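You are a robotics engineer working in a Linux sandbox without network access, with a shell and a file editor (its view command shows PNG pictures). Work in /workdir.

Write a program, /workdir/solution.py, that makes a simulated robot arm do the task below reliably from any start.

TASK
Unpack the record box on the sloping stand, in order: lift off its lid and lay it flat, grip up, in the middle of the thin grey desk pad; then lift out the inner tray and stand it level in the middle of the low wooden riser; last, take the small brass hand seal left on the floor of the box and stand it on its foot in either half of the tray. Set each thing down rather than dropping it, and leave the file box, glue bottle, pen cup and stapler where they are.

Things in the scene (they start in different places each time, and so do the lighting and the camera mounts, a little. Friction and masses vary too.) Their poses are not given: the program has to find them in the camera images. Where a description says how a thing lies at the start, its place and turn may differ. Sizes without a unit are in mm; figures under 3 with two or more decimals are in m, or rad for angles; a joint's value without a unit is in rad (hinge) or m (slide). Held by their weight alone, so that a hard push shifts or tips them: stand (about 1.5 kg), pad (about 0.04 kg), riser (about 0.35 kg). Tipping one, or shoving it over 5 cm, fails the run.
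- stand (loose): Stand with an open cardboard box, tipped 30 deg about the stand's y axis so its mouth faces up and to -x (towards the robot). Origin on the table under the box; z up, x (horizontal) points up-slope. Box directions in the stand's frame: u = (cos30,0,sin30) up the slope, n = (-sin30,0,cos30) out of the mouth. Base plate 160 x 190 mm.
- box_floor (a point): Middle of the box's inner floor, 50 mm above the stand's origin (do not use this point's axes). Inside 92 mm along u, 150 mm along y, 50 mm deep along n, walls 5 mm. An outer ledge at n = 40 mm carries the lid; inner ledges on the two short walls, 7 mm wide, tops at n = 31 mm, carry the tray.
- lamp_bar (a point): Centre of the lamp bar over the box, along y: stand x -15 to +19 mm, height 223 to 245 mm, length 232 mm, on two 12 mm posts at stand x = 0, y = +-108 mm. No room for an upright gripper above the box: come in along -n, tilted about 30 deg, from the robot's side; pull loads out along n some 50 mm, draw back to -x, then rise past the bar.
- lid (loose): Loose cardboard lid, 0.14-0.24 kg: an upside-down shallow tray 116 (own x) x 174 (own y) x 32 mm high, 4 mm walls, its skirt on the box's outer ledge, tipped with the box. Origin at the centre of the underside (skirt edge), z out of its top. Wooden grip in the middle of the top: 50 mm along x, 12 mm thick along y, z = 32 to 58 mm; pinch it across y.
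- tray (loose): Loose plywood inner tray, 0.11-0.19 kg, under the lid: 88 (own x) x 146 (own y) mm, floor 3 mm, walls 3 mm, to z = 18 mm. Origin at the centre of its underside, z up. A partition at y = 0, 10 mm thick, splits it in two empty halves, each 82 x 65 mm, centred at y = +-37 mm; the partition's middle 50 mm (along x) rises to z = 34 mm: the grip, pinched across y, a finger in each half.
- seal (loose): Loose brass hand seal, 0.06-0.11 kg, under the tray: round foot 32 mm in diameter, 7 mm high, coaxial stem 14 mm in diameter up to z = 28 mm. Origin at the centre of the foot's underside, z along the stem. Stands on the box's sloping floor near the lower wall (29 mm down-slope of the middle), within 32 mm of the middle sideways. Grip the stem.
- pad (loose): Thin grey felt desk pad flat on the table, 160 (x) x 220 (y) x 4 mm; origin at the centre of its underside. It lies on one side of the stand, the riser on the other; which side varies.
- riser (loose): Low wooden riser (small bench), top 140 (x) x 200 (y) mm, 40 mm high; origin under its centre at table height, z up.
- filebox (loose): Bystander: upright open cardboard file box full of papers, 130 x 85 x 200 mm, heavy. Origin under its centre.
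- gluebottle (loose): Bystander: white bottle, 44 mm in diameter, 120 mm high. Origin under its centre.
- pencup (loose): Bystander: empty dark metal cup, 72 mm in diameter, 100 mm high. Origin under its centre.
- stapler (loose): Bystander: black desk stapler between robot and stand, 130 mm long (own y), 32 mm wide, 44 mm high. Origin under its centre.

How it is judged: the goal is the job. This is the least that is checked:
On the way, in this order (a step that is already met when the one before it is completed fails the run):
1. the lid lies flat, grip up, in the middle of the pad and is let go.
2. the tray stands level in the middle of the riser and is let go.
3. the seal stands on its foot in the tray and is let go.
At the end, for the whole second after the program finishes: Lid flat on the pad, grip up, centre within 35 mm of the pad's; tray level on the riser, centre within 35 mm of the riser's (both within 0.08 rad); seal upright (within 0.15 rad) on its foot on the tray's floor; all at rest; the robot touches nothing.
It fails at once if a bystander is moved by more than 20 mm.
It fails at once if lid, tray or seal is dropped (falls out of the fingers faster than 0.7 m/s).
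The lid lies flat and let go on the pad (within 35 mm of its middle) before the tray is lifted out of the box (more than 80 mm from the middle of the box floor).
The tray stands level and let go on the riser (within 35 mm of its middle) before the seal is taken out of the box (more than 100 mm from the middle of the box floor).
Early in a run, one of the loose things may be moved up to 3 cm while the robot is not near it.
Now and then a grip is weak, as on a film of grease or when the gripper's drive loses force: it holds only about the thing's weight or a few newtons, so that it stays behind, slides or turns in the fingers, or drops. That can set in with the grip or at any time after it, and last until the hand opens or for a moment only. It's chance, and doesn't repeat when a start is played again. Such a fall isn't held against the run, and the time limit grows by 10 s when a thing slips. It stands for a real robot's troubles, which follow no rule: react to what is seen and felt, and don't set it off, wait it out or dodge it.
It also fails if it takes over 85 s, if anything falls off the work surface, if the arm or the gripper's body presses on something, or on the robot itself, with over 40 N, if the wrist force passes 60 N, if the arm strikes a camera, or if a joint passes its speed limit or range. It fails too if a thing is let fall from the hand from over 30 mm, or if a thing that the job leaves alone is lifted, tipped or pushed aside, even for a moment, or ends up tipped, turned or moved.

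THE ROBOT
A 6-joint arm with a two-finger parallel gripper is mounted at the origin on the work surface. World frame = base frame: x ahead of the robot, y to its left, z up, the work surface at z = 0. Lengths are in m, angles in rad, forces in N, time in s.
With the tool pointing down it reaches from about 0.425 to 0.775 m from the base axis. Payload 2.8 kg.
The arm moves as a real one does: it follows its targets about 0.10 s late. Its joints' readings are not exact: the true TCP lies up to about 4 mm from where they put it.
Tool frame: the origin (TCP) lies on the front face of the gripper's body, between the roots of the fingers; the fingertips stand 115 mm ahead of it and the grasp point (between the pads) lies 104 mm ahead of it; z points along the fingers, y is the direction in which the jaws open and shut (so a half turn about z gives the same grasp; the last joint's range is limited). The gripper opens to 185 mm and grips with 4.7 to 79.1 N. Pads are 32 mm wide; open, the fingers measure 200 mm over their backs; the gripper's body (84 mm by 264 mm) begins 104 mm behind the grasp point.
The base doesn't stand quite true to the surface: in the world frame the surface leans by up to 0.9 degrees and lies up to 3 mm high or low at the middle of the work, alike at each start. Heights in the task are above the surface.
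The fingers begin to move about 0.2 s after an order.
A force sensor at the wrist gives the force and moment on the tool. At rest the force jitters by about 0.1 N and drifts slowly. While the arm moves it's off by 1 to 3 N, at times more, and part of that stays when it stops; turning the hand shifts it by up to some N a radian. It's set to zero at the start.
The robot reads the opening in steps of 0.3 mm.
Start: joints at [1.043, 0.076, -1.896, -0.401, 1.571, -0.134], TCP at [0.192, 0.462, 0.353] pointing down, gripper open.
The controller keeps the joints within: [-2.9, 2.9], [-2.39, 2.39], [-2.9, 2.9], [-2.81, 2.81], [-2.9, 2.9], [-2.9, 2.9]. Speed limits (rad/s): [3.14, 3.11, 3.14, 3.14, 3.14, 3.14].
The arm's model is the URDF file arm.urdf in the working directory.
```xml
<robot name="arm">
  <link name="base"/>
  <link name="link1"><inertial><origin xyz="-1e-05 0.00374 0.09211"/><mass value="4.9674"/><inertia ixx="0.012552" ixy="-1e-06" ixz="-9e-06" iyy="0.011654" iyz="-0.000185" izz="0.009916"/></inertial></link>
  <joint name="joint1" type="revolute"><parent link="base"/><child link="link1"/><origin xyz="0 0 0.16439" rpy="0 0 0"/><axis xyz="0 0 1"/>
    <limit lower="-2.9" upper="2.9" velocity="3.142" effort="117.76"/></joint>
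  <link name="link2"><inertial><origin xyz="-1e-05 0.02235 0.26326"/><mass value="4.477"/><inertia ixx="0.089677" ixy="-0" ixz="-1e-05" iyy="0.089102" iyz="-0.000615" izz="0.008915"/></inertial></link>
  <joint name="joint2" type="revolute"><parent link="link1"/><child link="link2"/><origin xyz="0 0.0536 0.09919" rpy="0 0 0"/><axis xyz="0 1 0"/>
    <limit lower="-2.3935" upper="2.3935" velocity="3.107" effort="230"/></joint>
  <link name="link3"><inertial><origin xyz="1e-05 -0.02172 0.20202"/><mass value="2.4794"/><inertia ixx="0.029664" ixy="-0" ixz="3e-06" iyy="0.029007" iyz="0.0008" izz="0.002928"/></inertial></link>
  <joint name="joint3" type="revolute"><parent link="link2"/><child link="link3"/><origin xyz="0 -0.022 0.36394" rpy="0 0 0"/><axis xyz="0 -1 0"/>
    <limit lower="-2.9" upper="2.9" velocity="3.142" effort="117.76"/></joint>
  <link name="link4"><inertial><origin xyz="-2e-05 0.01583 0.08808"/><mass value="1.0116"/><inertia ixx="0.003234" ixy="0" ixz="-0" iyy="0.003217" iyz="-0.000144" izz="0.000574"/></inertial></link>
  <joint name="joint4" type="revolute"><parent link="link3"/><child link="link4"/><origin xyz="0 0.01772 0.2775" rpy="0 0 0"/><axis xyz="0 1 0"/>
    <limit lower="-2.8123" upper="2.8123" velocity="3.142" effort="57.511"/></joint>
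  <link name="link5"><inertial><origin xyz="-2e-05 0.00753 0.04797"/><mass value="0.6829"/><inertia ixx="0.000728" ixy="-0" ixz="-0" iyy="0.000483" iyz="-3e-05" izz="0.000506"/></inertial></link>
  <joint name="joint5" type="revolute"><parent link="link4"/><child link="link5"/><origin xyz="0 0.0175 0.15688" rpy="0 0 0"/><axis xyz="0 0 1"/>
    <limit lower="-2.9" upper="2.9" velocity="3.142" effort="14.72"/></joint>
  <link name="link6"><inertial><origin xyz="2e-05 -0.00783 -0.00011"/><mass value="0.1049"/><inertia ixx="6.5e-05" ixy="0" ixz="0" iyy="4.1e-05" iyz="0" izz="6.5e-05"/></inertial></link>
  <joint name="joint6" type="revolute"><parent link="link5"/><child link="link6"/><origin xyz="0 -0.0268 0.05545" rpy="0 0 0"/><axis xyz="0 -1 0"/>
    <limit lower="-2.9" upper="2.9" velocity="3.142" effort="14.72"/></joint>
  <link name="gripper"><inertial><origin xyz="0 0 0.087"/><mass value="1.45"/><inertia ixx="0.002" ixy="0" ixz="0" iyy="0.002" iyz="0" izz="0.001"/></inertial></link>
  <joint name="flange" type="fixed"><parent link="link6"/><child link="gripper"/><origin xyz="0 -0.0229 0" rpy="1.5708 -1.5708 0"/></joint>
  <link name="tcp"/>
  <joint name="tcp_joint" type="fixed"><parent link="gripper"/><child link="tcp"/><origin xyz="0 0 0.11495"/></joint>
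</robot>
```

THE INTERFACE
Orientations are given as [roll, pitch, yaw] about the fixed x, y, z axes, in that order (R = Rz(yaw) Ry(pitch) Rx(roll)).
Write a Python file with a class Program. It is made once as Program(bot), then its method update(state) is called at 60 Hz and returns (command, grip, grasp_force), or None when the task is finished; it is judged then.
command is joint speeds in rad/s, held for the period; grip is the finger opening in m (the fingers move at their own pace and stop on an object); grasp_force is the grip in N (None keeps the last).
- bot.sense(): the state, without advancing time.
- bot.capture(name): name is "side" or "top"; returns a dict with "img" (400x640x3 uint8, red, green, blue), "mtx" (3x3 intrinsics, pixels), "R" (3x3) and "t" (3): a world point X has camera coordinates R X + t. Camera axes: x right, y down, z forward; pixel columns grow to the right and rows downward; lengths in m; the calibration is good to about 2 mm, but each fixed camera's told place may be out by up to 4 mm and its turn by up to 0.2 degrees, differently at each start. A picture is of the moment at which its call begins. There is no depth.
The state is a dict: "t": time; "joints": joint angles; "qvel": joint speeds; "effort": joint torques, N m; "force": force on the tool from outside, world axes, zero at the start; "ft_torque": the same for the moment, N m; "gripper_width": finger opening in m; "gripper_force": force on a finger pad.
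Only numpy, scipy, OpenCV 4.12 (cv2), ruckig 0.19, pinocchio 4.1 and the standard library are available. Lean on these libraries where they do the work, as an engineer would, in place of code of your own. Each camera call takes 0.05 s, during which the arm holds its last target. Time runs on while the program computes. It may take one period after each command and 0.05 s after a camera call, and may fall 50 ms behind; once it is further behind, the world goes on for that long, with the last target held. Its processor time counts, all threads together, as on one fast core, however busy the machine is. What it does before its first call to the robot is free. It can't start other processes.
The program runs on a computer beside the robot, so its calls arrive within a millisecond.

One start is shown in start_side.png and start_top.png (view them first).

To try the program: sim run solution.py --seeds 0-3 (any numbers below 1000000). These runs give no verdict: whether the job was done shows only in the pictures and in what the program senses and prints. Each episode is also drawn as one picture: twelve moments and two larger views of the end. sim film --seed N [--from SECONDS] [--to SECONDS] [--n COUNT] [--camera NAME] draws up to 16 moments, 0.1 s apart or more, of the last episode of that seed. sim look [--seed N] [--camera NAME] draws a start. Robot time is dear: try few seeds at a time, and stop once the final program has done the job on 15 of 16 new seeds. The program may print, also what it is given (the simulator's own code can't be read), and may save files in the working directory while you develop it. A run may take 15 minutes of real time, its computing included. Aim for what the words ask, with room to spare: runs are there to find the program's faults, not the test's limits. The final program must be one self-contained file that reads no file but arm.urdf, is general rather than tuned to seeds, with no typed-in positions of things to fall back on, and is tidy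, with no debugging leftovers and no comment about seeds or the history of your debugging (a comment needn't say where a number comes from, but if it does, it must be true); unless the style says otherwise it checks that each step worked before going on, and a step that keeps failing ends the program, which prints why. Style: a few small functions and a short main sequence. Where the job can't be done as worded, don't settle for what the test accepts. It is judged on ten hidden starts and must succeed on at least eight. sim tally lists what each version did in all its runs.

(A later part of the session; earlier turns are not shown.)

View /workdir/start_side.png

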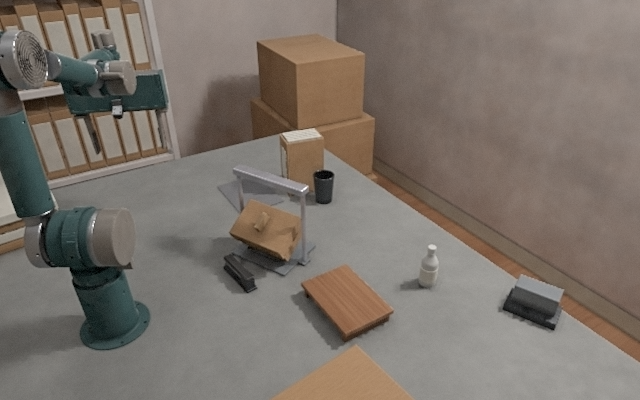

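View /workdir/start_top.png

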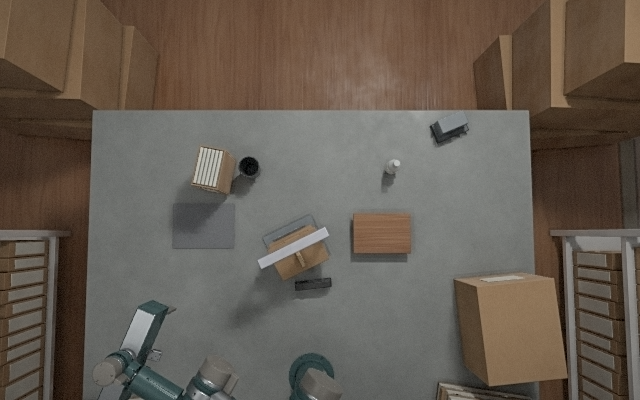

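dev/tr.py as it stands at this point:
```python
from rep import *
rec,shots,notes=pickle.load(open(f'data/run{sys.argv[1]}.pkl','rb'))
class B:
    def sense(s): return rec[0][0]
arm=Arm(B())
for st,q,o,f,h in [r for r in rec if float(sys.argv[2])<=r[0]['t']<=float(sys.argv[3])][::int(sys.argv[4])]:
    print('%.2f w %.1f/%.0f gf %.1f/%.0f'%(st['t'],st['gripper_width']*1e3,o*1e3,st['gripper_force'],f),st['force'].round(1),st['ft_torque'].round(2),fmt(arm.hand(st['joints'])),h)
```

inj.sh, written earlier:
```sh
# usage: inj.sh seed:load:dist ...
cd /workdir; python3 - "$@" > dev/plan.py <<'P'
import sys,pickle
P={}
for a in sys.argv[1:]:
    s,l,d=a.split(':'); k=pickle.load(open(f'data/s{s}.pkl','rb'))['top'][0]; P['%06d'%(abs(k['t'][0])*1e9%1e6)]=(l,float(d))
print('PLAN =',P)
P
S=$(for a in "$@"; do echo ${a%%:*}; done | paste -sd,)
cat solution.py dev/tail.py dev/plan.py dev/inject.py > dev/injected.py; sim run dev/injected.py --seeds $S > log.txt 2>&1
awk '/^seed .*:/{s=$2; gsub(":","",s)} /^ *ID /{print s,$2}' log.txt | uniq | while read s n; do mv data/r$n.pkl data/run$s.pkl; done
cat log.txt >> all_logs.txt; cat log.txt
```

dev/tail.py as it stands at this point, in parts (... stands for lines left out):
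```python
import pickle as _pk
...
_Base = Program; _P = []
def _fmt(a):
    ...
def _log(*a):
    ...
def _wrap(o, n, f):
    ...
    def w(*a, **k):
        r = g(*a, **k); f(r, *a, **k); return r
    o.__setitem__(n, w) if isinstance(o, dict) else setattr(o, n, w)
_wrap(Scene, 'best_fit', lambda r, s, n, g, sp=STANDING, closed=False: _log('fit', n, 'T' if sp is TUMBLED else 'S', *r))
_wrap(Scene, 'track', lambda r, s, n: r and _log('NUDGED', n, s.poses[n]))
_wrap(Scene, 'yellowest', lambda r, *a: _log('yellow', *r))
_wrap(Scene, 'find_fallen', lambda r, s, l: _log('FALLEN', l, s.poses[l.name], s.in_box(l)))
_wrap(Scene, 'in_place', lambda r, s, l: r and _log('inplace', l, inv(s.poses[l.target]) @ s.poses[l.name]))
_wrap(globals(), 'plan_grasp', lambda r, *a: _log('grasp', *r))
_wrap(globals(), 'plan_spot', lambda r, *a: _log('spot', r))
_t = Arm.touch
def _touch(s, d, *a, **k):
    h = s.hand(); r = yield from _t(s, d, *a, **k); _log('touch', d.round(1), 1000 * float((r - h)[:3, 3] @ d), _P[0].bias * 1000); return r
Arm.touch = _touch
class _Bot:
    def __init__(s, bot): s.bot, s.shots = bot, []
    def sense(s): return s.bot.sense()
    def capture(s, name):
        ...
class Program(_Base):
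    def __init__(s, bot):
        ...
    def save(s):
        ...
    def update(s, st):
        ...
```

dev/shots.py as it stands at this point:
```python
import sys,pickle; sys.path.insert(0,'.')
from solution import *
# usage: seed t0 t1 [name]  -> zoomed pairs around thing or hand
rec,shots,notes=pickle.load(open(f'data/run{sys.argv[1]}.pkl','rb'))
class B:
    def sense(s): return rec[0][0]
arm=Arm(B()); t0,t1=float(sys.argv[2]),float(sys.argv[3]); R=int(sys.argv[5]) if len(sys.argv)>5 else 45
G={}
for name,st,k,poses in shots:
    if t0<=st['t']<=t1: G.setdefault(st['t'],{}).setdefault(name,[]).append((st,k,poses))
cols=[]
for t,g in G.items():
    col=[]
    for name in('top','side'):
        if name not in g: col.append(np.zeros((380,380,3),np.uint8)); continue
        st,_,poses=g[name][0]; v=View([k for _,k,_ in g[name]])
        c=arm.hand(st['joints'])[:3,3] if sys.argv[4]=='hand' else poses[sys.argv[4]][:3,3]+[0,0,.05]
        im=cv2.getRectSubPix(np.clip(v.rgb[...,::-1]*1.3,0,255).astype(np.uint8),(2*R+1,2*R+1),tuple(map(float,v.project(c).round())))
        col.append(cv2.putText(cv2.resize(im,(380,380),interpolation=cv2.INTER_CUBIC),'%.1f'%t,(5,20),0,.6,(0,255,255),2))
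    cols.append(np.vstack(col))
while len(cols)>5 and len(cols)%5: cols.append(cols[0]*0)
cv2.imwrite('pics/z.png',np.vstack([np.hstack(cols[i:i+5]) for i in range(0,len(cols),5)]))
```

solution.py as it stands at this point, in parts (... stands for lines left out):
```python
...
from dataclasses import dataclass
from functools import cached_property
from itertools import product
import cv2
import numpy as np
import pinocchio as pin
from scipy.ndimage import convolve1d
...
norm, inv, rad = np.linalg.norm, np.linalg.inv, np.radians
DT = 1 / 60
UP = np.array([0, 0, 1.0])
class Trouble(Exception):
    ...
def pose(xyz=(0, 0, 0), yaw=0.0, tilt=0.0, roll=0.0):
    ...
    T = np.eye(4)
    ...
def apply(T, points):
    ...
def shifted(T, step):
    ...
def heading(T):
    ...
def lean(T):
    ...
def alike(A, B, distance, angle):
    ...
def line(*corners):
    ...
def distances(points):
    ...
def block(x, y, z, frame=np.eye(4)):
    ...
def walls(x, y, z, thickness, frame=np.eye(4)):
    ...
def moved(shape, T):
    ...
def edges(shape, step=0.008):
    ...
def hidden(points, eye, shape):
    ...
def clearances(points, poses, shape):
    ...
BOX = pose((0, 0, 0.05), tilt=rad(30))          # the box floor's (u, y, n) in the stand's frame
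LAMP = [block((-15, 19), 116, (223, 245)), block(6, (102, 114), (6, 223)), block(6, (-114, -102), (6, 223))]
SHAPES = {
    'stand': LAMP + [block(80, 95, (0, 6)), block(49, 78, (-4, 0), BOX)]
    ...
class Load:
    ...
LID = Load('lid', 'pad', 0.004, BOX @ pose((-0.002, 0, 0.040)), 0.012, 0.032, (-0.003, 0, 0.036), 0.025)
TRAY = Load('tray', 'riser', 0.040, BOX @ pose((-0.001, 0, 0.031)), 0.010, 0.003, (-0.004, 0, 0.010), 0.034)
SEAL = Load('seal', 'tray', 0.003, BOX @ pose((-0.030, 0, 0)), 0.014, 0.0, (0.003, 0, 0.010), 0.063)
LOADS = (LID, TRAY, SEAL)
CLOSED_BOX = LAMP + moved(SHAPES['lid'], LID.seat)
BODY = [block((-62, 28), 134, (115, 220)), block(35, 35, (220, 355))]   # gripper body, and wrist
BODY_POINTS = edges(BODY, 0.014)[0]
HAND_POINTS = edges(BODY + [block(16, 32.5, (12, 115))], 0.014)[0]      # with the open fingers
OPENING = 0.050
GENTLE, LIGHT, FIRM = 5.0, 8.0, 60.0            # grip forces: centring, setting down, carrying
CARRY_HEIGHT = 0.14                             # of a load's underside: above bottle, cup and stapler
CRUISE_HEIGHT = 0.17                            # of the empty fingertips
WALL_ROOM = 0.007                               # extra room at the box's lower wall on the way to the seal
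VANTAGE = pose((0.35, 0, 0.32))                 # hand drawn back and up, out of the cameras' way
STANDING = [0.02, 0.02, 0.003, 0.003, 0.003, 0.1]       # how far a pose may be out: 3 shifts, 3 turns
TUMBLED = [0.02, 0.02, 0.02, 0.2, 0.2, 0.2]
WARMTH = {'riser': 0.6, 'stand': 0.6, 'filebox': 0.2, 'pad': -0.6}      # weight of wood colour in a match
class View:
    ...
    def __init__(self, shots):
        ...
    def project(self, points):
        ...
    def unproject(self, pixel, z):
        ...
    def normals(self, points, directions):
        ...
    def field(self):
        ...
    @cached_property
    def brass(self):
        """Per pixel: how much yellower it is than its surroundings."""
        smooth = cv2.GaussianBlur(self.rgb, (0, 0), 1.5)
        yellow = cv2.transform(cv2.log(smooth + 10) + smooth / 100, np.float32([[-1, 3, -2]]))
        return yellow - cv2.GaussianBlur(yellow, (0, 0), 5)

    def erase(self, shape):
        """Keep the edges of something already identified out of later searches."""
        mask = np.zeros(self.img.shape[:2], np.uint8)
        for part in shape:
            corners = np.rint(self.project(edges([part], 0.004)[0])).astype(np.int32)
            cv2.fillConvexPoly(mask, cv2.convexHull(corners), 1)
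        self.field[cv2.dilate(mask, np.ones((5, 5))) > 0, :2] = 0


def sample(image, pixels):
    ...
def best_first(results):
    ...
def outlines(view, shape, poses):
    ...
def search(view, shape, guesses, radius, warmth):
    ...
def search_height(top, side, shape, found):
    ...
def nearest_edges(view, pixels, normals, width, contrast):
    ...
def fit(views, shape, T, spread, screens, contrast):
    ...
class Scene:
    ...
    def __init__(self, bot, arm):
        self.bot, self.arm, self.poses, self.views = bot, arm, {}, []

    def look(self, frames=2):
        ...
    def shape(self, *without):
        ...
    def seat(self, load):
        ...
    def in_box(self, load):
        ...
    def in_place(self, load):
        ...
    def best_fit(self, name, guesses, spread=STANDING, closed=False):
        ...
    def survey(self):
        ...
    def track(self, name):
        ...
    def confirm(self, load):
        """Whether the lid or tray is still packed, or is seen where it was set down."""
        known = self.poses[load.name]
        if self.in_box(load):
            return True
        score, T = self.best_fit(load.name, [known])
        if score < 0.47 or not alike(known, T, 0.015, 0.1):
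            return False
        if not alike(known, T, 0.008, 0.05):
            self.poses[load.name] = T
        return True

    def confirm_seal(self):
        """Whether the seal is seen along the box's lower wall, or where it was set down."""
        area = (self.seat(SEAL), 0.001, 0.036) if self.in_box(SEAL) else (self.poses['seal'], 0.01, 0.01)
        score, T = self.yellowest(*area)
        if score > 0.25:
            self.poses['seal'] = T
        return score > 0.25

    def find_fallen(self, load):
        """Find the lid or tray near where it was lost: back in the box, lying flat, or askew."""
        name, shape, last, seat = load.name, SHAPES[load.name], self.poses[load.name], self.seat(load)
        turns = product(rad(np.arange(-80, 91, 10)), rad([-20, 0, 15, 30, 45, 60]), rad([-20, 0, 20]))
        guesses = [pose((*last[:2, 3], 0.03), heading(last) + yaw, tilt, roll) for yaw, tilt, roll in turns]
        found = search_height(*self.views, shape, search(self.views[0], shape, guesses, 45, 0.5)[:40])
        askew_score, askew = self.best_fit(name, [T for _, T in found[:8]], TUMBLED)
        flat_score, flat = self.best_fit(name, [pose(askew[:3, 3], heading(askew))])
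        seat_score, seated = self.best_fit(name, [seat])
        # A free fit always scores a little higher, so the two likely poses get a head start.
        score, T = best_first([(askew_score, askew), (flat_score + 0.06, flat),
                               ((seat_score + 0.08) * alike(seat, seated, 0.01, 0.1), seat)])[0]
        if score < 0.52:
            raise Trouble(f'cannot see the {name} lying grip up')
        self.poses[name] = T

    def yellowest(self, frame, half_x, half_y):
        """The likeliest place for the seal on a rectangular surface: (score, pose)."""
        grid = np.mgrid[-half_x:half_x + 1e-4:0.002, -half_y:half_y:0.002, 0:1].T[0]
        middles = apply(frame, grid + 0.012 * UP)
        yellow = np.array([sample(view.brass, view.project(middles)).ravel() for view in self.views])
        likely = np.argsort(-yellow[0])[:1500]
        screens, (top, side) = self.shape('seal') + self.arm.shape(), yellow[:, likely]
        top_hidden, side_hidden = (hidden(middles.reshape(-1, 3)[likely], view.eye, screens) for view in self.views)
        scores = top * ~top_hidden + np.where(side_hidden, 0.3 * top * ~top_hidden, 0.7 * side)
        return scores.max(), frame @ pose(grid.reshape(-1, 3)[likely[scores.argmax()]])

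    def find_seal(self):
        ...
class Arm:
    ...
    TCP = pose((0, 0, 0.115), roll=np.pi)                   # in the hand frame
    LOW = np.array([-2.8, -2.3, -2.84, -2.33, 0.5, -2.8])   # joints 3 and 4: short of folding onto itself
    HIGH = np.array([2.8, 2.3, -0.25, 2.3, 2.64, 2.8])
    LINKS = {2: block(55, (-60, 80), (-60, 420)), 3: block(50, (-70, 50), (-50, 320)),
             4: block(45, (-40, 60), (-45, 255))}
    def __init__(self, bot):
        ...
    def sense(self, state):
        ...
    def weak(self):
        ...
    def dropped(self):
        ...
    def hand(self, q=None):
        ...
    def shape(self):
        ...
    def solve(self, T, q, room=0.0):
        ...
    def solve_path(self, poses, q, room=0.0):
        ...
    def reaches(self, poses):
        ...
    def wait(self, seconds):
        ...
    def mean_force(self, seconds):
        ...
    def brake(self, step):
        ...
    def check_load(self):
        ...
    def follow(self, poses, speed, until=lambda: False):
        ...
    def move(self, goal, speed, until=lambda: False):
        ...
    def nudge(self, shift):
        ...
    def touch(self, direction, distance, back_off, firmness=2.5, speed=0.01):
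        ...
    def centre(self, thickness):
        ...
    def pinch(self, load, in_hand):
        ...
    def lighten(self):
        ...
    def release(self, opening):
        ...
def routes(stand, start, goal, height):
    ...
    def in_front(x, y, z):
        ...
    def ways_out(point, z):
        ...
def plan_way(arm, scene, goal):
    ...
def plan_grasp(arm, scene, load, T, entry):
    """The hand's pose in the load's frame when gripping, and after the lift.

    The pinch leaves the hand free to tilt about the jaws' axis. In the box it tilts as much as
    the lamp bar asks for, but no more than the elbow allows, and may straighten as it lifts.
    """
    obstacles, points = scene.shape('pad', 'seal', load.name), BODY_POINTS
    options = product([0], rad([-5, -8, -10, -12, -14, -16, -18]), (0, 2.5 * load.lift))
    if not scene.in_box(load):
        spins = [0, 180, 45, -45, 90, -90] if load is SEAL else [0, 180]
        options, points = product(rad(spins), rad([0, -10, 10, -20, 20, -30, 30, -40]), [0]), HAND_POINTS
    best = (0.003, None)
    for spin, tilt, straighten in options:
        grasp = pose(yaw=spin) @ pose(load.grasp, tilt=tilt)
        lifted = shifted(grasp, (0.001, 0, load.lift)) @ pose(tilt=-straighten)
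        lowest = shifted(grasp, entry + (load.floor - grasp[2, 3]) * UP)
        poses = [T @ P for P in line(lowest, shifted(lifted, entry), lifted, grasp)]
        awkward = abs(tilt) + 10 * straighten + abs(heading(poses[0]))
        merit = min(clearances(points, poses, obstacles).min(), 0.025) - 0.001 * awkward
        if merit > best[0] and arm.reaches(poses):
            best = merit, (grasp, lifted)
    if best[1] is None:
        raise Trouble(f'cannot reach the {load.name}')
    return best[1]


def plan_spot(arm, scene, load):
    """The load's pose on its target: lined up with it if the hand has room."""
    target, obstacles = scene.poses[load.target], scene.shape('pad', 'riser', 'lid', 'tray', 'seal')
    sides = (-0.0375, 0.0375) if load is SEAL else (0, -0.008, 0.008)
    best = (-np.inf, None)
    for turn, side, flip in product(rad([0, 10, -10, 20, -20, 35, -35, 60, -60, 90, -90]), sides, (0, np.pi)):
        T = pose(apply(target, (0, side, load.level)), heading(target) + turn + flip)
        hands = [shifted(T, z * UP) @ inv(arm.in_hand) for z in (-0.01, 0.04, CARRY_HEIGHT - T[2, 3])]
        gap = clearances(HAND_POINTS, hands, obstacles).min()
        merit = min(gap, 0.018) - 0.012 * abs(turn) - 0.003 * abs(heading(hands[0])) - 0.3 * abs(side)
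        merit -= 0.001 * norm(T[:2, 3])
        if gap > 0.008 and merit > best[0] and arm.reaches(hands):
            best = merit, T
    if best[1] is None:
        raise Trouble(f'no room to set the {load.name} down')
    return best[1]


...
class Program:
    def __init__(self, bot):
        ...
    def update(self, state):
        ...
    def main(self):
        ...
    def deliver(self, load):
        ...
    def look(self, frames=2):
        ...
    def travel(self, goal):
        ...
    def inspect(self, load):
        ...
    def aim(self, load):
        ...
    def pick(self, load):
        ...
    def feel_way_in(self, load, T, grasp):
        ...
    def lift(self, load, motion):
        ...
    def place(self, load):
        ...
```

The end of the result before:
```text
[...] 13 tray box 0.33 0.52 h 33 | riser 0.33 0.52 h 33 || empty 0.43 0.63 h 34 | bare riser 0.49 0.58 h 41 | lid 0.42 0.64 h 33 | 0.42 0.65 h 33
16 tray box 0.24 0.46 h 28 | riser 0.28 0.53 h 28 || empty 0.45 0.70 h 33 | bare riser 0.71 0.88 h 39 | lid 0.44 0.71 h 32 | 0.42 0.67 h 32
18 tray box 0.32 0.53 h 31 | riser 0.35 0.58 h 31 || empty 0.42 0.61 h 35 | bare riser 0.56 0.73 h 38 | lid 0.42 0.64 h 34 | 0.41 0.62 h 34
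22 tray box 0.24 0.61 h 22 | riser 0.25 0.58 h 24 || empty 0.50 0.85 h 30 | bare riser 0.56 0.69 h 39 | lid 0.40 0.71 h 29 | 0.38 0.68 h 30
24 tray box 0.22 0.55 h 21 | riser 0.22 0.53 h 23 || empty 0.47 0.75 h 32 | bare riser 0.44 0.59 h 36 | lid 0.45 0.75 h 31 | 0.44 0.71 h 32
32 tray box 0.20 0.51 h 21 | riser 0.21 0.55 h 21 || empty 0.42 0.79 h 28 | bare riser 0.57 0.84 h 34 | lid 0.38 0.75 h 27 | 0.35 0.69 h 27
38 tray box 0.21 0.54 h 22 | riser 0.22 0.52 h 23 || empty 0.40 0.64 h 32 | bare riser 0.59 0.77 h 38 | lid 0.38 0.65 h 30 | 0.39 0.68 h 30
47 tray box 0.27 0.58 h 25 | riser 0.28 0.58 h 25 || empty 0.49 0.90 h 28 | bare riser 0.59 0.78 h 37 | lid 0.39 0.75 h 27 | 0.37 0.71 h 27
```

```bash
cd /workdir; python3 - <<'E'
s=open('solution.py').read()
s=s.replace('''    def erase(self, shape):''','''    def prefer(self, colour):
        """Make later searches favour this colour, in place of wood colour."""
        difference = cv2.GaussianBlur(self.img, (0, 0), 1.5)[..., 1:] - colour
        self.field[..., 2] = np.exp(-(difference ** 2).sum(2) / 0.15 ** 2)

    def erase(self, shape):''')
s=s.replace("        self.bot, self.arm, self.poses, self.views = bot, arm, {}, []","        self.bot, self.arm, self.views, self.poses, self.colours = bot, arm, [], {}, {}")
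s=s.replace("""        if self.in_box(load):
            return True
""","""        if self.in_box(load):
            self.colours[load.name] = self.colour(load, known)
            return True
""")
a=s.index("    def find_fallen"); b=s.index("    def yellowest")
s=s[:a]+'''    def colour(self, load, T):
        """The colour that the top camera sees on the broad face of a lid or tray at T; grey if hidden."""
        top, grid = self.views[0], np.mgrid[-0.035:0.036:0.007, -0.06:0.061:0.008, 0:1].T.reshape(-1, 3)
        points = apply(T, grid + (load.floor + 0.008) * UP)
        points = points[~hidden(points, top.eye, self.shape(load.name, 'seal') + self.arm.shape())]
        if len(points) < len(grid) / 4:
            return np.zeros(2)
        return np.median(sample(top.img, top.project(points)[None])[0], axis=0)[1:]

    def settled(self, T):
        """A level pose seen from above, moved along the line of sight onto the surface beneath it."""
        top, z = self.views[0], self.poses['stand'][2, 3]
        for frame, half in self.shape('stand', 'filebox', 'lid', 'tray', 'seal'):
            if np.all(abs(apply(inv(frame), T[:3, 3])[:2]) < half[:2]):
                z = frame[2, 3] + half[2]
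        return pose(top.unproject(top.project(T[:3, 3]), z), heading(T))

    def find_fallen(self, load):
        """Find the lid or tray near where it was lost: back in the box, lying flat, or askew."""
        name, shape, last, seat = load.name, SHAPES[load.name], self.poses[load.name], self.seat(load)
        turns = product(rad(np.arange(-80, 91, 10)), rad([-20, 0, 15, 30, 45, 60]), rad([-20, 0, 20]))
        guesses = [pose((*last[:2, 3], 0.03), heading(last) + yaw, tilt, roll) for yaw, tilt, roll in turns]
        self.views[0].prefer(self.colours[name])
        found = search(self.views[0], shape, guesses, 50, 0.6)
        fits = [self.best_fit(name, [T], TUMBLED) for _, T in search_height(*self.views, shape, found[:30])[:8]]
        # A free fit always scores a little higher, so the likelier poses get a head start.
        score, T = self.best_fit(name, [self.settled(T) for _, T in found if lean(T) < 0.01][:2])
        fits.append((score + 0.07, T))
        score, T = self.best_fit(name, [seat])
        fits.append(((score + 0.08) * alike(seat, T, 0.01, 0.1), seat))
        score, T = best_first((score - 1.5 * max(norm(self.colour(load, T) - self.colours[name]) - 0.06, 0), T)
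                              for score, T in fits)[0]
        if score < 0.5:
            raise Trouble(f'cannot see the {name} lying grip up')
        self.poses[name] = T

'''+s[b:]
s=s.replace("""        spins = [0, 180, 45, -45, 90, -90] if load is SEAL else [0, 180]
        options, points = product(rad(spins), rad([0, -10, 10, -20, 20, -30, 30, -40]), [0]), HAND_POINTS
""","""        spins, tilts = (range(-90, 91, 30), (0, -10, 10)) if load is SEAL else ((0, 180), range(-40, 41, 10))
        options, points = product(rad(spins), rad(tilts), [0]), HAND_POINTS
""").replace("""        awkward = abs(tilt) + 10 * straighten + abs(heading(poses[0]))
""","""        awkward = 10 * (abs(tilt) + straighten) + abs(heading(poses[0]))
""").replace("best = (0.003, None)","best = (-np.inf, None)").replace("""        merit = min(clearances(points, poses, obstacles).min(), 0.025) - 0.001 * awkward
        if merit > best[0] and""","""        gap = clearances(points, poses, obstacles).min()
        merit = min(gap, 0.025) - 0.001 * awkward
        if gap > 0.004 and merit > best[0] and""")
open('solution.py','w').write(s)
s=open('dev/tail.py').read()
s=s.replace("_wrap(Scene, 'in_place'","_wrap(Scene, 'colour', lambda r, s, l, T: _log('colour', r, T))\n_wrap(Scene, 'in_place'")
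open('dev/tail.py','w').write(s)
E
sh dev/inj.sh 19:tray:0.2 20:tray:0.06 23:lid:0.035 25:lid:0.22 26:tray:0.09 27:seal:0.07 28:seal:0.13 29:lid:0.09 | grep -v -E "fit |drawn|touch|colour|yellow|spot|WEAK|inplace"
```

```text
seed 19: ran (46.32 s, 3.5 s of it while the program computed)
  peaks (forces smoothed over 0.04 s; joint_speed as a share of its limit): {'wrist_N': 14.5, 'joint_speed': 0.48}
  printed:
      3.2 grasp [-3.  0. 36.][0. 5. 0.] [-2.  0. 61.][0. 5. 0.]
     17.1 NUDGED riser [ 421.6 -227.3   -0.5][ 0.  -0.  -0.9]
     17.1 grasp [-4.  0. 10.][0. 5. 0.] [-3.  0. 44.][0. 5. 0.]
     24.9 INJECT [ 460.9 -136.1  148.1][ 0.1  5.4 -5.7]
    At 25.5 s: the tray slipped out of the fingers.
     27.4 NUDGED filebox [732.4 330.9   2.2][-0.  -0.   8.2]
     27.4 FALLEN tray [ 416.3 -235.9   39.4][ 0.1 -0.   1.3] False
     29.1 NUDGED filebox [732.1 331.4   2.2][-0.  -0.   5.2]
     29.1 grasp [ 3.  0. 10.][0. 5. 0.] [ 4.  0. 73.][0. 5. 0.]
    Done: the lid is on the pad, the tray on the riser and the seal in the tray.
    ID 178840
seed 20: ran (58.67 s, 3.18 s of it while the program computed)
  peaks (forces smoothed over 0.04 s; joint_speed as a share of its limit): {'wrist_N': 9.99, 'joint_speed': 0.49}
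  printed:
      3.0 NUDGED filebox [823.3 198.5   0.3][0.  0.  1.6]
      3.0 grasp [-3.  0. 36.][0. 5. 0.] [-2.  0. 61.][0. 5. 0.]
      9.2 NUDGED pad [ 397.2 -315.6    2.9][-0.   0.  -9.3]
     17.0 NUDGED filebox [825.4 203.6   0.3][ 0.   0.  -7.1]
     17.5 NUDGED filebox [823.8 199.2   0.3][0.  0.  0.8]
     17.5 grasp [-4.  0. 10.][0. 5. 0.] [-3.  0. 44.][0. 5. 0.]
     24.2 INJECT [595.5 -54.8 120.3][  0.4 -14.3  -5.6]
    At 24.8 s: the tray slipped out of the fingers.
     26.5 FALLEN tray [533.5 -39.1   0. ][ 0.  -0.  -7.4] False
     26.5 grasp [-4.  0. 10.][ 0. -0.  0.] [-3.  0. 44.][ 0. -0.  0.]
     40.9 NUDGED filebox [825.4 203.6   0.3][ 0.   0.  -7.3]
     40.9 grasp [ 3.  0. 10.][0. 5. 0.] [ 4.  0. 73.][0. 5. 0.]
     57.0 NUDGED filebox [824.6 200.1   0.3][ 0.   0.  -1.3]
    Done: the lid is on the pad, the tray on the riser and the seal in the tray.
    ID 448606
seed 23: stopped at 16.31 s: the arm or the gripper's body pressed on something with over 40 N (gripper body/arm wrist3 on stand_c19) (16.31 s, 2.81 s of it while the program computed)
  peaks (forces smoothed over 0.04 s; joint_speed as a share of its limit): {'wrist_N': 41.34, 'joint_speed': 0.48}
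  printed:
      3.2 grasp [-3.  0. 36.][0. 8. 0.] [-2.  0. 61.][0. 8. 0.]
     10.5 INJECT [426.5  26.8 137.9][ -0.5 -16.2 -22.1]
    At 11.1 s: the lid slipped out of the fingers.
     12.6 FALLEN lid [400.8  69.   -0.6][ 0.  -0.  71.4] False
     12.6 grasp [ 3. -0. 36.][  0. -40. 180.] [ 4. -0. 61.][  0. -40. 180.]
seed 25: ran (63.74 s, 3.96 s of it while the program computed)
  peaks (forces smoothed over 0.04 s; joint_speed as a share of its limit): {'wrist_N': 17.4, 'joint_speed': 0.48}
  printed:
      3.3 grasp [-3.  0. 36.][0. 5. 0.] [-2.  0. 61.][0. 5. 0.]
     12.2 INJECT [ 335.9 -225.9  175.1][  0.1   5.3 -21.3]
    At 12.7 s: the lid slipped out of the fingers.
     14.9 FALLEN lid [ 267.9 -308.3    2.5][  0.   0. -17.] False
     14.9 grasp [-3.  0. 36.][ 0. -0.  0.] [-2.  0. 61.][ 0. -0.  0.]
     30.2 NUDGED riser [557.8 342.1   1.4][ 0.1 -0.   1.5]
     30.2 grasp [-4.  0. 10.][0. 5. 0.] [-3.  0. 44.][0. 5. 0.]
     44.7 grasp [ 3.  0. 10.][0. 5. 0.] [ 4.  0. 73.][0. 5. 0.]
    The grip on the seal is weak: gripping again.
    Done: the lid is on the pad, the tray on the riser and the seal in the tray.
    ID 130033
seed 26: stopped at 31.83 s: the force at the wrist passed 60 N (31.83 s, 2.72 s of it while the program computed)
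  peaks (forces smoothed over 0.04 s; joint_speed as a share of its limit): {'wrist_N': 67.14, 'joint_speed': 0.48}
  printed:
      3.1 NUDGED pad [454.7 455.7   4.4][ 0.1 -0.   9.2]
      3.1 grasp [-3.  0. 36.][0. 5. 0.] [-2.  0. 61.][0. 5. 0.]
     19.1 grasp [-4.  0. 10.][0. 5. 0.] [-3.  0. 44.][0. 5. 0.]
     26.4 INJECT [409.1  -6.4 133.4][ 0.5 -4.7 21.7]
    At 27.0 s: the tray slipped out of the fingers.
     28.7 FALLEN tray [383.2 -47.1   3. ][ 0.1  0.  17.1] False
     28.7 grasp [-4.  0. 10.][ 0. -0.  0.] [-3.  0. 44.][ 0. -0.  0.]
seed 27: ran (94.02 s, 3.51 s of it while the program computed)
  peaks (forces smoothed over 0.04 s; joint_speed as a share of its limit): {'wrist_N': 18.07, 'joint_speed': 0.48}
  printed:
      3.1 grasp [-3.  0. 36.][0. 5. 0.] [-2.  0. 61.][0. 5. 0.]
      9.4 NUDGED pad [530.8 402.   -0.9][-0.   0.  -1.5]
     17.5 NUDGED pad [520.6 399.1  -0.9][-0.   0.   0.7]
     18.0 grasp [-4.  0. 10.][0. 5. 0.] [-3.  0. 44.][0. 5. 0.]
     34.0 grasp [ 3.  0. 10.][0. 8. 0.] [ 4.  0. 73.][0. 8. 0.]
     42.9 INJECT [462.1 -50.  105.3][ -0.7 -19.  -35.7]
    At 43.5 s: the seal slipped out of the fingers.
     45.1 grasp [ 3.  0. 10.][ -0. -10.   0.] [ 4.  0. 73.][ -0. -10.   0.]
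    At 53.3 s: the fingers did not close on the seal as they should.
     54.9 grasp [ 3.  0. 10.][ -0. -10.   0.] [ 4.  0. 73.][ -0. -10.   0.]
    At 63.1 s: the fingers did not close on the seal as they should.
     64.7 grasp [ 3.  0. 10.][ -0. -10.   0.] [ 4.  0. 73.][ -0. -10.   0.]
    At 72.9 s: the fingers did not close on the seal as they should.
     74.5 NUDGED filebox [701.3 357.5   0.5][-0.1 -0.  -1.4]
     74.5 grasp [ 3.  0. 10.][ -0. -10.   0.] [ 4.  0. 73.][ -0. -10.   0.]
    At 82.6 s: the fingers did not close on the seal as they should.
    ID 321081
     84.4 NUDGED filebox [703.5 360.    0.4][-0.1 -0.   2.1]
     84.4 grasp [ 3.  0. 10.][ -0. -10.   0.] [ 4.  0. 73.][ -0. -10.   0.]
    At 92.6 s: the fingers did not close on the seal as they should.
    Giving up: could not get the seal onto the tray: the fingers did not close on the seal as they should.
    ID 321081
seed 28: ran (64.42 s, 4.63 s of it while the program computed)
  peaks (forces smoothed over 0.04 s; joint_speed as a share of its limit): {'wrist_N': 27.7, 'joint_speed': 0.48}
  printed:
      3.3 grasp [-3.  0. 36.][0. 8. 0.] [-2.  0. 61.][0. 8. 0.]
    The grip on the lid is weak: gripping again.
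     11.0 NUDGED pad [ 439.1 -322.9    4. ][ -0.   -0.  -10.8]
     20.0 grasp [-4.  0. 10.][0. 8. 0.] [-3.  0. 44.][0. 8. 0.]
    At 28.0 s: the hand ran into something.
     29.9 FALLEN tray [456.6  75.   86. ][  9.5 -35.5   7.2] False
     29.9 grasp [-4.  0. 10.][ 0. 20.  0.] [-3.  0. 44.][ 0. 20.  0.]
     49.1 grasp [ 3.  0. 10.][ 0. 12.  0.] [ 4.  0. 73.][ 0. 12.  0.]
     58.4 INJECT [384.2  31.7 141.4][ 0.3  9.1 10.9]
    At 59.0 s: the seal slipped out of the fingers.
    At 60.6 s: cannot see the seal.
    At 61.1 s: cannot see the seal.
    At 61.6 s: cannot see the seal.
    At 62.1 s: cannot see the seal.
    At 62.7 s: cannot see the seal.
    Giving up: could not get the seal onto the tray: cannot see the seal.
    ID 585482
seed 29: ran (22.59 s, 7.66 s of it while the program computed)
  peaks (forces smoothed over 0.04 s; joint_speed as a share of its limit): {'wrist_N': 6.91, 'joint_speed': 0.48}
  printed:
      3.2 NUDGED pad [ 525.1 -340.     4.3][-0.   0.  10.5]
      3.2 grasp [-3.  0. 36.][0. 8. 0.] [-2.  0. 61.][0. 8. 0.]
     12.1 INJECT [367.6  -3.3 169.4][ -0.3   3.9 -38.4]
    At 12.6 s: the lid slipped out of the fingers.
    At 14.4 s: cannot see the lid lying grip up.
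    At 16.0 s: cannot see the lid lying grip up.
    At 17.4 s: cannot see the lid lying grip up.
    At 18.8 s: cannot see the lid lying grip up.
    At 20.2 s: cannot see the lid lying grip up.
    Giving up: could not get the lid onto the pad: cannot see the lid lying grip up.
    ID 494002
8 run
```

```bash
cd /workdir; awk '/^seed 28:/{f=1} /^seed 29:/{f=0} f' log.txt | sed -n 14,45p; python3 dev/tr.py 28 24.0 26.8 4; python3 dev/shots.py 28 19 61 stand 55; cp pics/z.png pics/a.png;  python3 dev/shots.py 27 45 56 stand 55; cp pics/z.png pics/b.png; python3 dev/shots.py 29 14 15 stand 80; python3 -c "
import cv2,numpy as np
a,b,c=[cv2.imread(f'pics/{n}.png') for n in 'abz']; print(a.shape)
cv2.imwrite('pics/z.png',np.vstack([a[:760],np.hstack([a[760:1520,:760],b,c])]))"
```

View /workdir/pics/z.png

```bash
cd /workdir; grep drawn log.txt; awk '/^seed 26:/{f=1} /^seed 27:/{f=0} f' log.txt | tail -28
```

```text
      8.1 touch [ 0.5  0.1 -0.9] 12.073 [0. 0. 0.]
    The grip on the lid is weak: gripping again.
     11.0 fit pad S 0.721 [ 439.1 -322.8    7.9][ -0.1  -0.  -10.8]
     11.0 NUDGED pad [ 439.1 -322.9    4. ][ -0.   -0.  -10.8]
     11.2 spot [ 439.1 -322.8    8. ][  0.    0.  -10.8]
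     17.0 touch [-0. -0. -1.] 14.493 [-0.741 -0.268  1.362]
     19.5 fit stand S 0.627 [491.3  79.    1.3][ 0.1  0.5 11.5]
     19.5 fit filebox S 0.739 [725.6 369.    2. ][-0.1  0.1 24.2]
     19.5 fit pad S 0.692 [ 437.5 -322.9    6.7][ -0.1   0.  -11. ]
     19.5 fit lid S 0.806 [ 438.6 -322.8    5. ][  0.   -0.  -10.9]
     19.5 inplace lid [-0.   0.   1.9][0. 0. 0.]
     20.0 fit stand S 0.624 [491.2  78.8   1.5][ 0.1  0.5 11.5]
     20.0 fit filebox S 0.739 [726.2 369.7   1.9][-0.1  0.1 24.2]
     20.0 fit riser S 0.797 [537.4 413.5   2.1][ 0.1 -0.   2.2]
     20.0 colour [0.253 0.63 ] [478.3  77.3  76.6][  0.1 -29.8  11.1]
     20.0 grasp [-4.  0. 10.][0. 8. 0.] [-3.  0. 44.][0. 8. 0.]
     24.3 touch [ 0.5  0.1 -0.9] 7.770 [-0.741 -0.268  1.362]
     26.1 fit riser S 0.835 [536.2 416.6   2.8][ 0.1 -0.   2.2]
     26.3 WEAK tray 25.873 60.000 0.010
    At 28.0 s: the hand ran into something.
     29.9 fit stand S 0.604 [493.7  81.4   0.8][ 0.1  0.5 11.1]
     29.9 fit filebox S 0.744 [726.5 369.9   1.8][-0.1  0.1 24.1]
     29.9 fit riser S 0.790 [537.4 413.2   2.2][ 0.1 -0.1  2.1]
     29.9 fit tray T 0.522 [454.1  81.   87.5][-15.4 -30.3   8.9]
     29.9 fit tray T 0.551 [455.9  82.8  85. ][  0.1 -37.8  12.6]
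     29.9 fit tray T 0.635 [456.6  75.   86. ][  9.5 -35.5   7.2]
     29.9 fit tray T 0.565 [452.9  82.1  90. ][  0.4 -41.7  11. ]
     29.9 fit tray T 0.491 [452.3  79.8  85.2][-17.7 -20.5   8.4]
     29.9 fit tray T 0.525 [459.8  91.8  78.1][ 12.8 -43.   15. ]
     29.9 fit tray T 0.527 [454.8  80.   91.4][-17.6 -31.9  17.7]
     29.9 fit tray T 0.517 [448.7  78.2  75.2][-20.4   0.4  11.2]
     29.9 fit tray S 0.561 [443.7  87.4  -0.9][-0.  -0.  11.3]
24.00 w 50.0/50 gf 3.7/8 [-4.1 -0.9  6.4] [0.05 0.74 0.13] [472.3  75.9  81.5][  0.  -21.9  11.1] 
24.07 w 50.0/50 gf 3.0/8 [-4.2 -0.8  4.4] [0.01 0.9  0.14] [472.3  75.9  81.5][  0.  -21.9  11.1] 
24.13 w 50.0/50 gf 0.0/8 [-0.6  0.2 -0.5] [-0.1   0.53  0.01] [472.7  75.9  82.5][  0.  -22.   11.1] 
24.20 w 50.0/50 gf 0.0/8 [ 0.2 -0.6  0.4] [-0.11  0.48 -0.  ] [472.7  75.8  84.2][ -0.  -22.1  11.1] 
24.27 w 50.0/50 gf 0.0/8 [-0.3 -0.3  0.4] [-0.12  0.49 -0.01] [472.   75.9  85.8][ -0.  -22.2  11.1] 
24.33 w 50.0/0 gf 0.0/5 [-0.7 -0.3  0.6] [-0.1   0.5  -0.02] [471.2  75.9  86.6][ -0.  -22.1  11.1] 
24.40 w 50.0/0 gf 0.0/5 [-0.6 -0.4  0.1] [-0.1   0.5  -0.01] [470.6  75.9  86.6][ -0.  -22.1  11.1] 
24.47 w 50.0/0 gf 0.0/5 [-0.5 -0.4  0. ] [-0.13  0.49 -0.02] [470.2  75.9  86.3][  0.  -22.   11.1] 
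24.53 w 47.9/0 gf 0.0/5 [-0.2 -0.4 -0. ] [-0.11  0.49  0.  ] [470.   75.9  86.1][  0.  -22.   11.1] 
24.60 w 38.4/0 gf 0.0/5 [-0.2 -0.4  0.1] [-0.12  0.49 -0.01] [469.8  75.9  86. ][  0.  -21.9  11.1] 
24.67 w 26.5/0 gf 0.0/5 [-0.4 -0.4  0. ] [-0.11  0.5   0.01] [469.6  75.9  85.9][  0.  -21.9  11.1] 
24.73 w 14.3/0 gf 0.0/5 [-0.5 -0.3  0.1] [-0.11  0.5  -0.02] [469.5  75.9  85.8][  0.  -21.9  11.2] 
24.80 w 10.2/0 gf 5.0/5 [-0.1  0.3 -0.3] [ 0.09  0.48 -0.  ] [469.5  76.   85.8][  0.  -21.9  11.2] 
24.87 w 9.9/0 gf 60.0/60 [-1.1  0.1  2.2] [0.22 0.74 0.13] [469.5  76.   86. ][  0.  -21.9  11.2] 
24.93 w 9.9/0 gf 60.0/60 [-1.4  0.5  0.5] [0.15 0.83 0.14] [469.6  75.8  86.1][  0.  -21.9  11.2] 
25.00 w 9.9/0 gf 60.0/60 [-1.   0.2  0.8] [0.17 0.67 0.1 ] [469.6  75.7  86.1][  0.  -21.9  11.2] 
25.07 w 9.9/0 gf 60.0/60 [-0.2  1.2  0.9] [0.4  0.39 0.06] [469.5  75.5  86. ][  0.  -21.9  11.1] 
25.13 w 9.9/0 gf 60.0/60 [-0.2  1.   0.8] [0.39 0.44 0.05] [469.5  75.4  86. ][  0.  -21.9  11.1] 
25.20 w 9.9/0 gf 60.0/60 [-0.3  1.1  0.8] [0.37 0.47 0.06] [469.5  75.4  86. ][  0.  -21.9  11.1] tray
25.27 w 9.9/0 gf 60.0/60 [-0.6  1.   0.7] [0.37 0.49 0.08] [469.5  75.3  86. ][  0.  -21.9  11.1] tray
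25.33 w 9.9/0 gf 60.0/60 [0.3 1.3 1.4] [0.49 0.28 0.04] [469.5  75.2  86. ][  0.  -21.9  11.1] tray
25.40 w 9.9/0 gf 60.0/60 [ 2.   0.4 -1.5] [ 0.01  0.01 -0.14] [469.3  75.1  86.2][  0.  -21.9  11.1] tray
25.47 w 9.9/0 gf 60.0/60 [ 2.8  0.1 -2.3] [ 0.03 -0.16 -0.02] [468.2  74.8  87.4][  0.  -21.8  11.1] tray
25.53 w 9.9/0 gf 60.0/60 [ 2.1 -0.4 -1.1] [ 0.01 -0.08  0.01] [466.2  74.2  90.6][  0.  -21.7  11.1] tray
25.60 w 9.9/0 gf 60.0/60 [ 1.4 -1.  -2.3] [-0.1   0.39 -0.01] [463.4  73.5  95.8][ -0.  -21.7  11.1] tray
25.67 w 9.9/0 gf 60.0/60 [-1.   0.9 -0.8] [-0.15  0.63 -0.  ] [460.2  72.9 101.7][ -0.  -21.7  11.1] tray
25.73 w 9.9/0 gf 60.0/60 [-1.1 -0.3 -0.8] [-0.14  0.67  0.  ] [457.4  72.3 107.8][ -0.  -21.8  11.1] tray
25.80 w 9.9/0 gf 60.0/60 [-1.7  0.4 -0.6] [-0.14  0.67 -0.  ] [455.4  71.9 113. ][ -0.1 -21.9  11.1] tray
25.87 w 9.9/0 gf 60.0/60 [-1.3 -0.2  0.3] [-0.13  0.66 -0.  ] [454.4  71.7 116.3][ -0.1 -22.   11.1] tray
25.93 w 9.9/0 gf 60.0/60 [-0.8 -0.3 -0.8] [-0.13  0.64 -0.01] [454.   71.8 117. ][ -0.1 -22.   11.1] tray
26.00 w 9.9/0 gf 60.0/60 [-0.4 -0.3 -1.8] [-0.14  0.68 -0.01] [453.8  71.8 116.6][ -0.  -21.9  11.1] tray
26.27 w 9.9/0 gf 44.9/60 [-0.4 -0.6 -1.8] [-0.18  0.66 -0.03] [453.7  72.  116.6][  0.  -21.9  11.1] tray
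26.33 w 9.9/0 gf 15.0/60 [-0.2 -0.5 -1.2] [-0.13  0.55 -0.01] [453.7  72.  116.4][  0.  -21.9  11.1] tray
26.40 w 9.9/0 gf 60.0/60 [-0.  -0.8 -1.4] [-0.19  0.64 -0.02] [453.6  72.  116.1][  0.  -21.9  11.1] tray
26.47 w 9.9/0 gf 60.0/60 [-0.6 -0.4 -0.6] [-0.13  0.58 -0.  ] [453.3  72.  115.2][  0.1 -21.8  11.1] tray
26.53 w 9.9/0 gf 60.0/60 [-1.  -0.5 -1.9] [-0.14  0.67  0.  ] [452.8  72.1 113.2][  0.1 -21.6  11.1] tray
26.60 w 9.9/0 gf 60.0/60 [-1.1 -0.5 -1.4] [-0.15  0.69  0.01] [453.4  72.  111. ][  0.1 -21.5  11.1] tray
26.67 w 9.9/0 gf 60.0/60 [-0.4  0.2 -1.5] [-0.13  0.65 -0.01] [455.2  71.9 107.9][  0.1 -21.6  11.1] tray
26.73 w 9.9/0 gf 60.0/60 [-0.1 -0.3 -1.2] [-0.15  0.62 -0.01] [457.6  72.  104.4][  0.1 -21.6  11. ] tray
26.80 w 9.9/0 gf 60.0/60 [-12.2  -2.3  21.7] [-0.05  1.96  0.11] [459.9  72.3 101.1][  0.1 -21.6  11. ] tray
(1520, 1900, 3)
```

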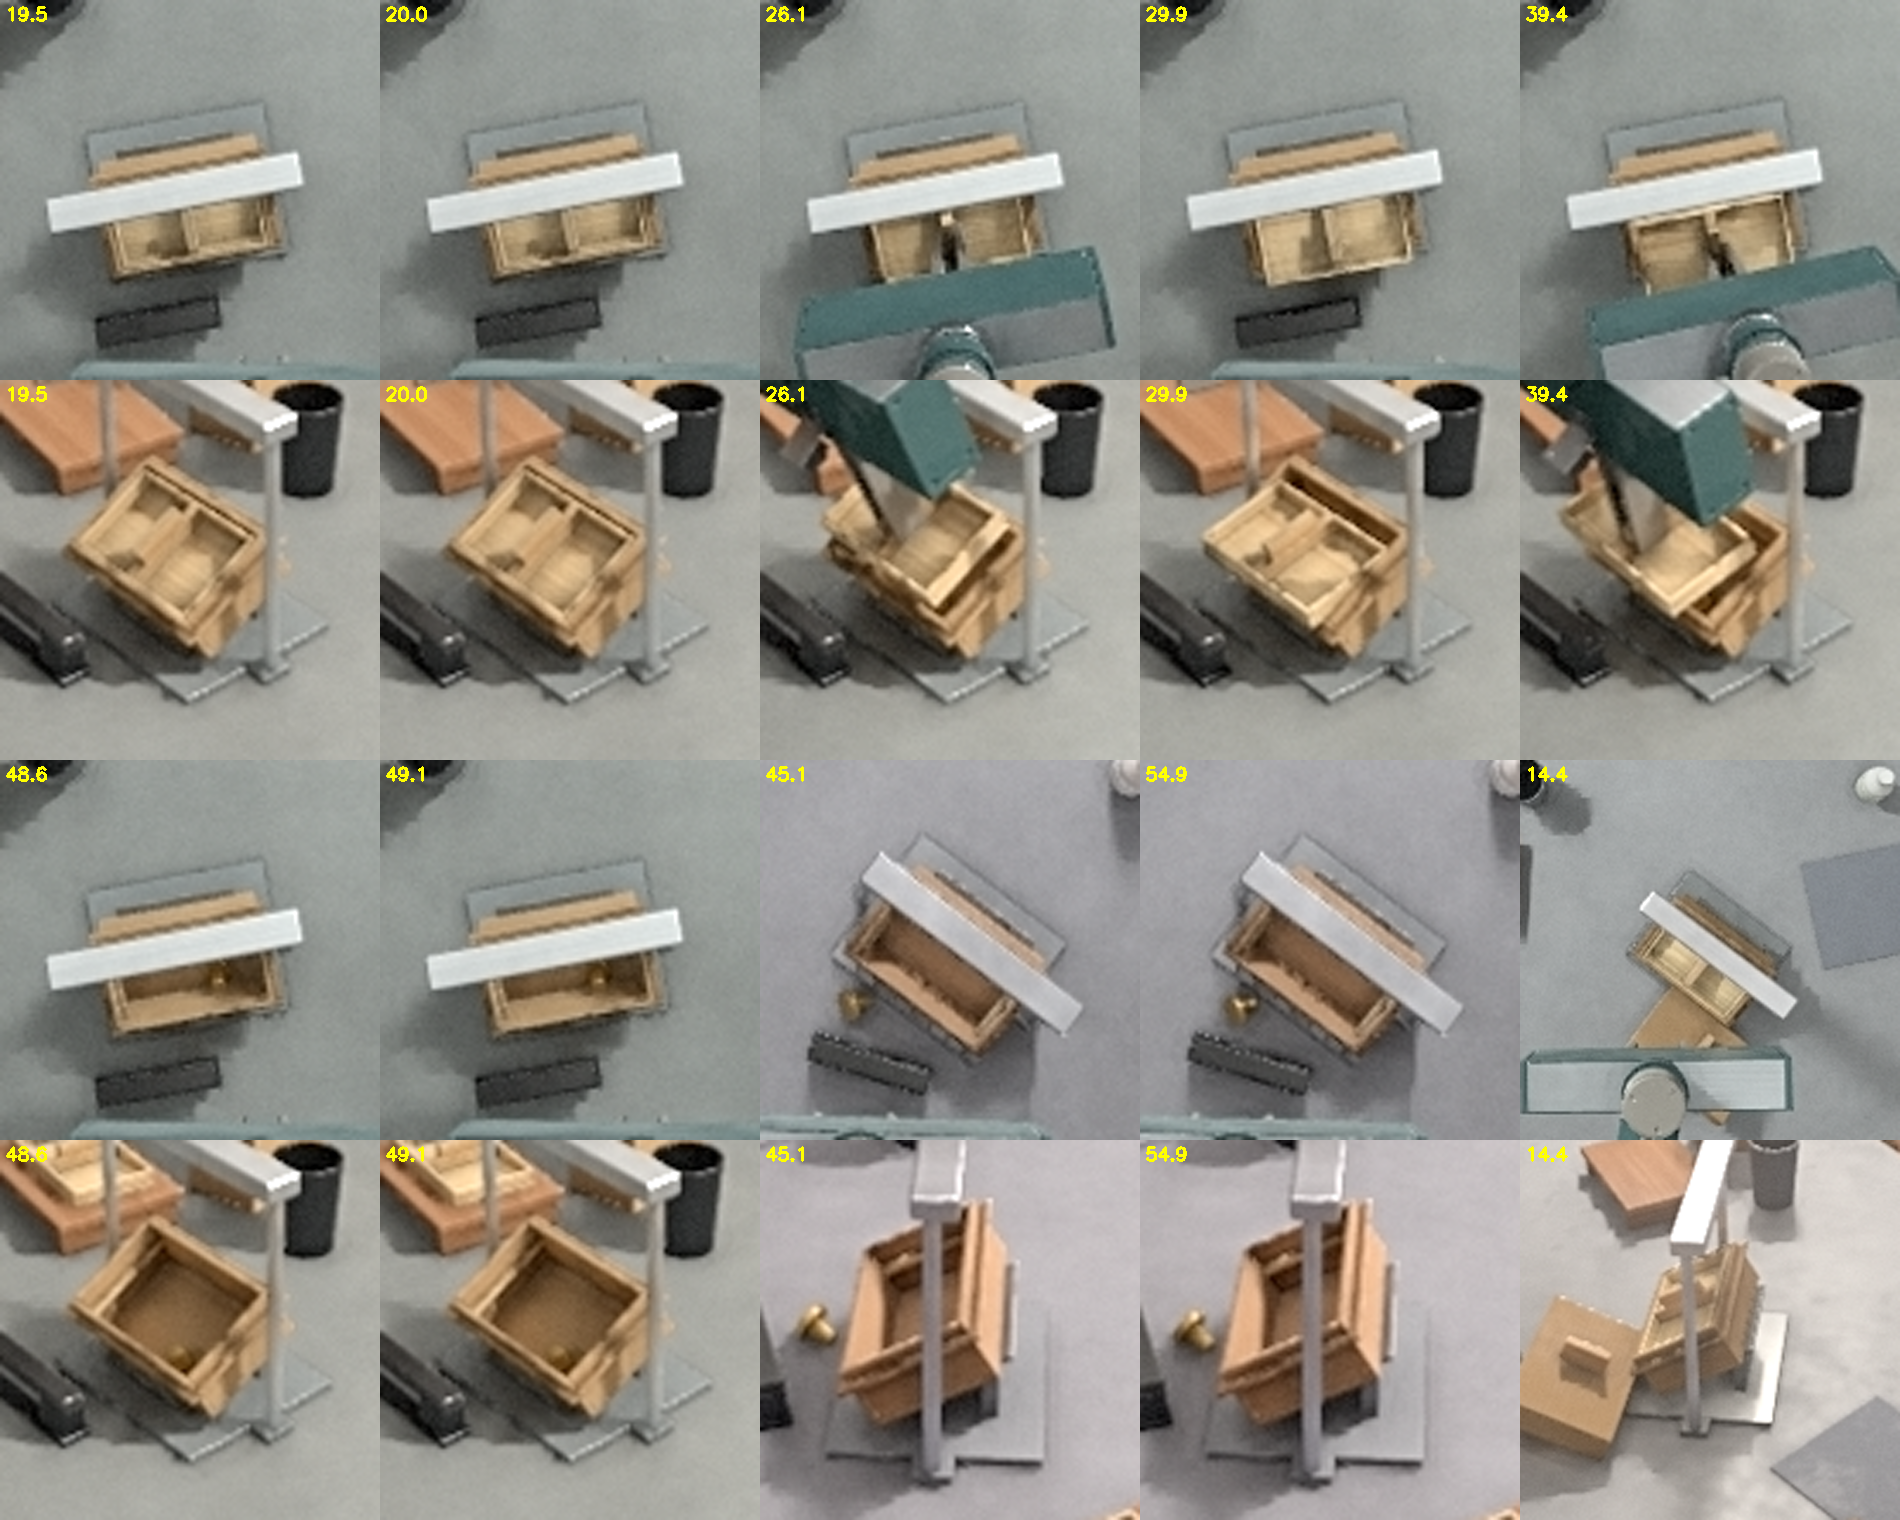

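```text
seed 19 drawn, picture: /workdir/pics/film_96_19.png
seed 20 drawn, picture: /workdir/pics/film_96_20.png
seed 23 drawn, picture: /workdir/pics/film_96_23.png
seed 25 drawn, picture: /workdir/pics/film_96_25.png
seed 26 drawn, picture: /workdir/pics/film_96_26.png
seed 27 drawn, picture: /workdir/pics/film_96_27.png
seed 28 drawn, picture: /workdir/pics/film_96_28.png
seed 29 drawn, picture: /workdir/pics/film_96_29.png
     26.4 INJECT [409.1  -6.4 133.4][ 0.5 -4.7 21.7]
     26.7 WEAK tray 0.000 60.000 0.012
    At 27.0 s: the tray slipped out of the fingers.
     28.7 fit stand S 0.602 [503.6  34.7   0.3][ 0.1  0.  21.3]
     28.7 fit filebox S 0.722 [693.2 335.    2.7][0.2 0.  1.5]
     28.7 fit riser S 0.722 [ 433.7 -298.1    0.1][-0.  -0.   9.8]
     28.7 fit tray T 0.579 [386.5 -43.   21.9][19.2 -8.9 10.6]
     28.7 fit tray T 0.594 [382.  -41.3  19.4][19.3 -4.  13.8]
     28.7 fit tray T 0.545 [389.6 -41.5  22.1][  7.6 -19.    7.8]
     28.7 fit tray T 0.526 [386.3 -44.7  12.6][ 7.8 -9.5 15.7]
     28.7 fit tray T 0.560 [390.5 -40.6  12.5][  7.6 -18.5  14.3]
     28.7 fit tray T 0.553 [395.7 -42.   14.2][  9.6 -26.2   6.3]
     28.7 fit tray T 0.587 [384.3 -42.9   8.4][ 8.  -2.3 16.1]
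     28.7 fit tray T 0.530 [395.2 -43.1  18.3][  8.3 -36.2   5. ]
     28.7 fit tray S 0.528 [383.2 -47.1   3. ][ 0.1  0.  17.1]
     28.7 fit tray S 0.541 [487.9  20.3  78.9][  0.1 -29.9  22. ]
     28.7 colour [0.271 0.507] [386.5 -43.   21.9][19.2 -8.9 10.6]
     28.7 colour [0.268 0.506] [382.  -41.3  19.4][19.3 -4.  13.8]
     28.7 colour [0.271 0.506] [389.6 -41.5  22.1][  7.6 -19.    7.8]
     28.7 colour [0.271 0.509] [386.3 -44.7  12.6][ 7.8 -9.5 15.7]
     28.7 colour [0.271 0.507] [390.5 -40.6  12.5][  7.6 -18.5  14.3]
     28.7 colour [0.27  0.506] [395.7 -42.   14.2][  9.6 -26.2   6.3]
     28.7 colour [0.27  0.506] [384.3 -42.9   8.4][ 8.  -2.3 16.1]
     28.7 colour [0.272 0.508] [395.2 -43.1  18.3][  8.3 -36.2   5. ]
     28.7 colour [0.272 0.509] [383.2 -47.1   3. ][ 0.1  0.  17.1]
     28.7 colour [0.379 0.675] [489.   25.4  78. ][  0.1 -29.9  21.9]
     28.7 FALLEN tray [383.2 -47.1   3. ][ 0.1  0.  17.1] False
     28.7 grasp [-4.  0. 10.][ 0. -0.  0.] [-3.  0. 44.][ 0. -0.  0.]
```

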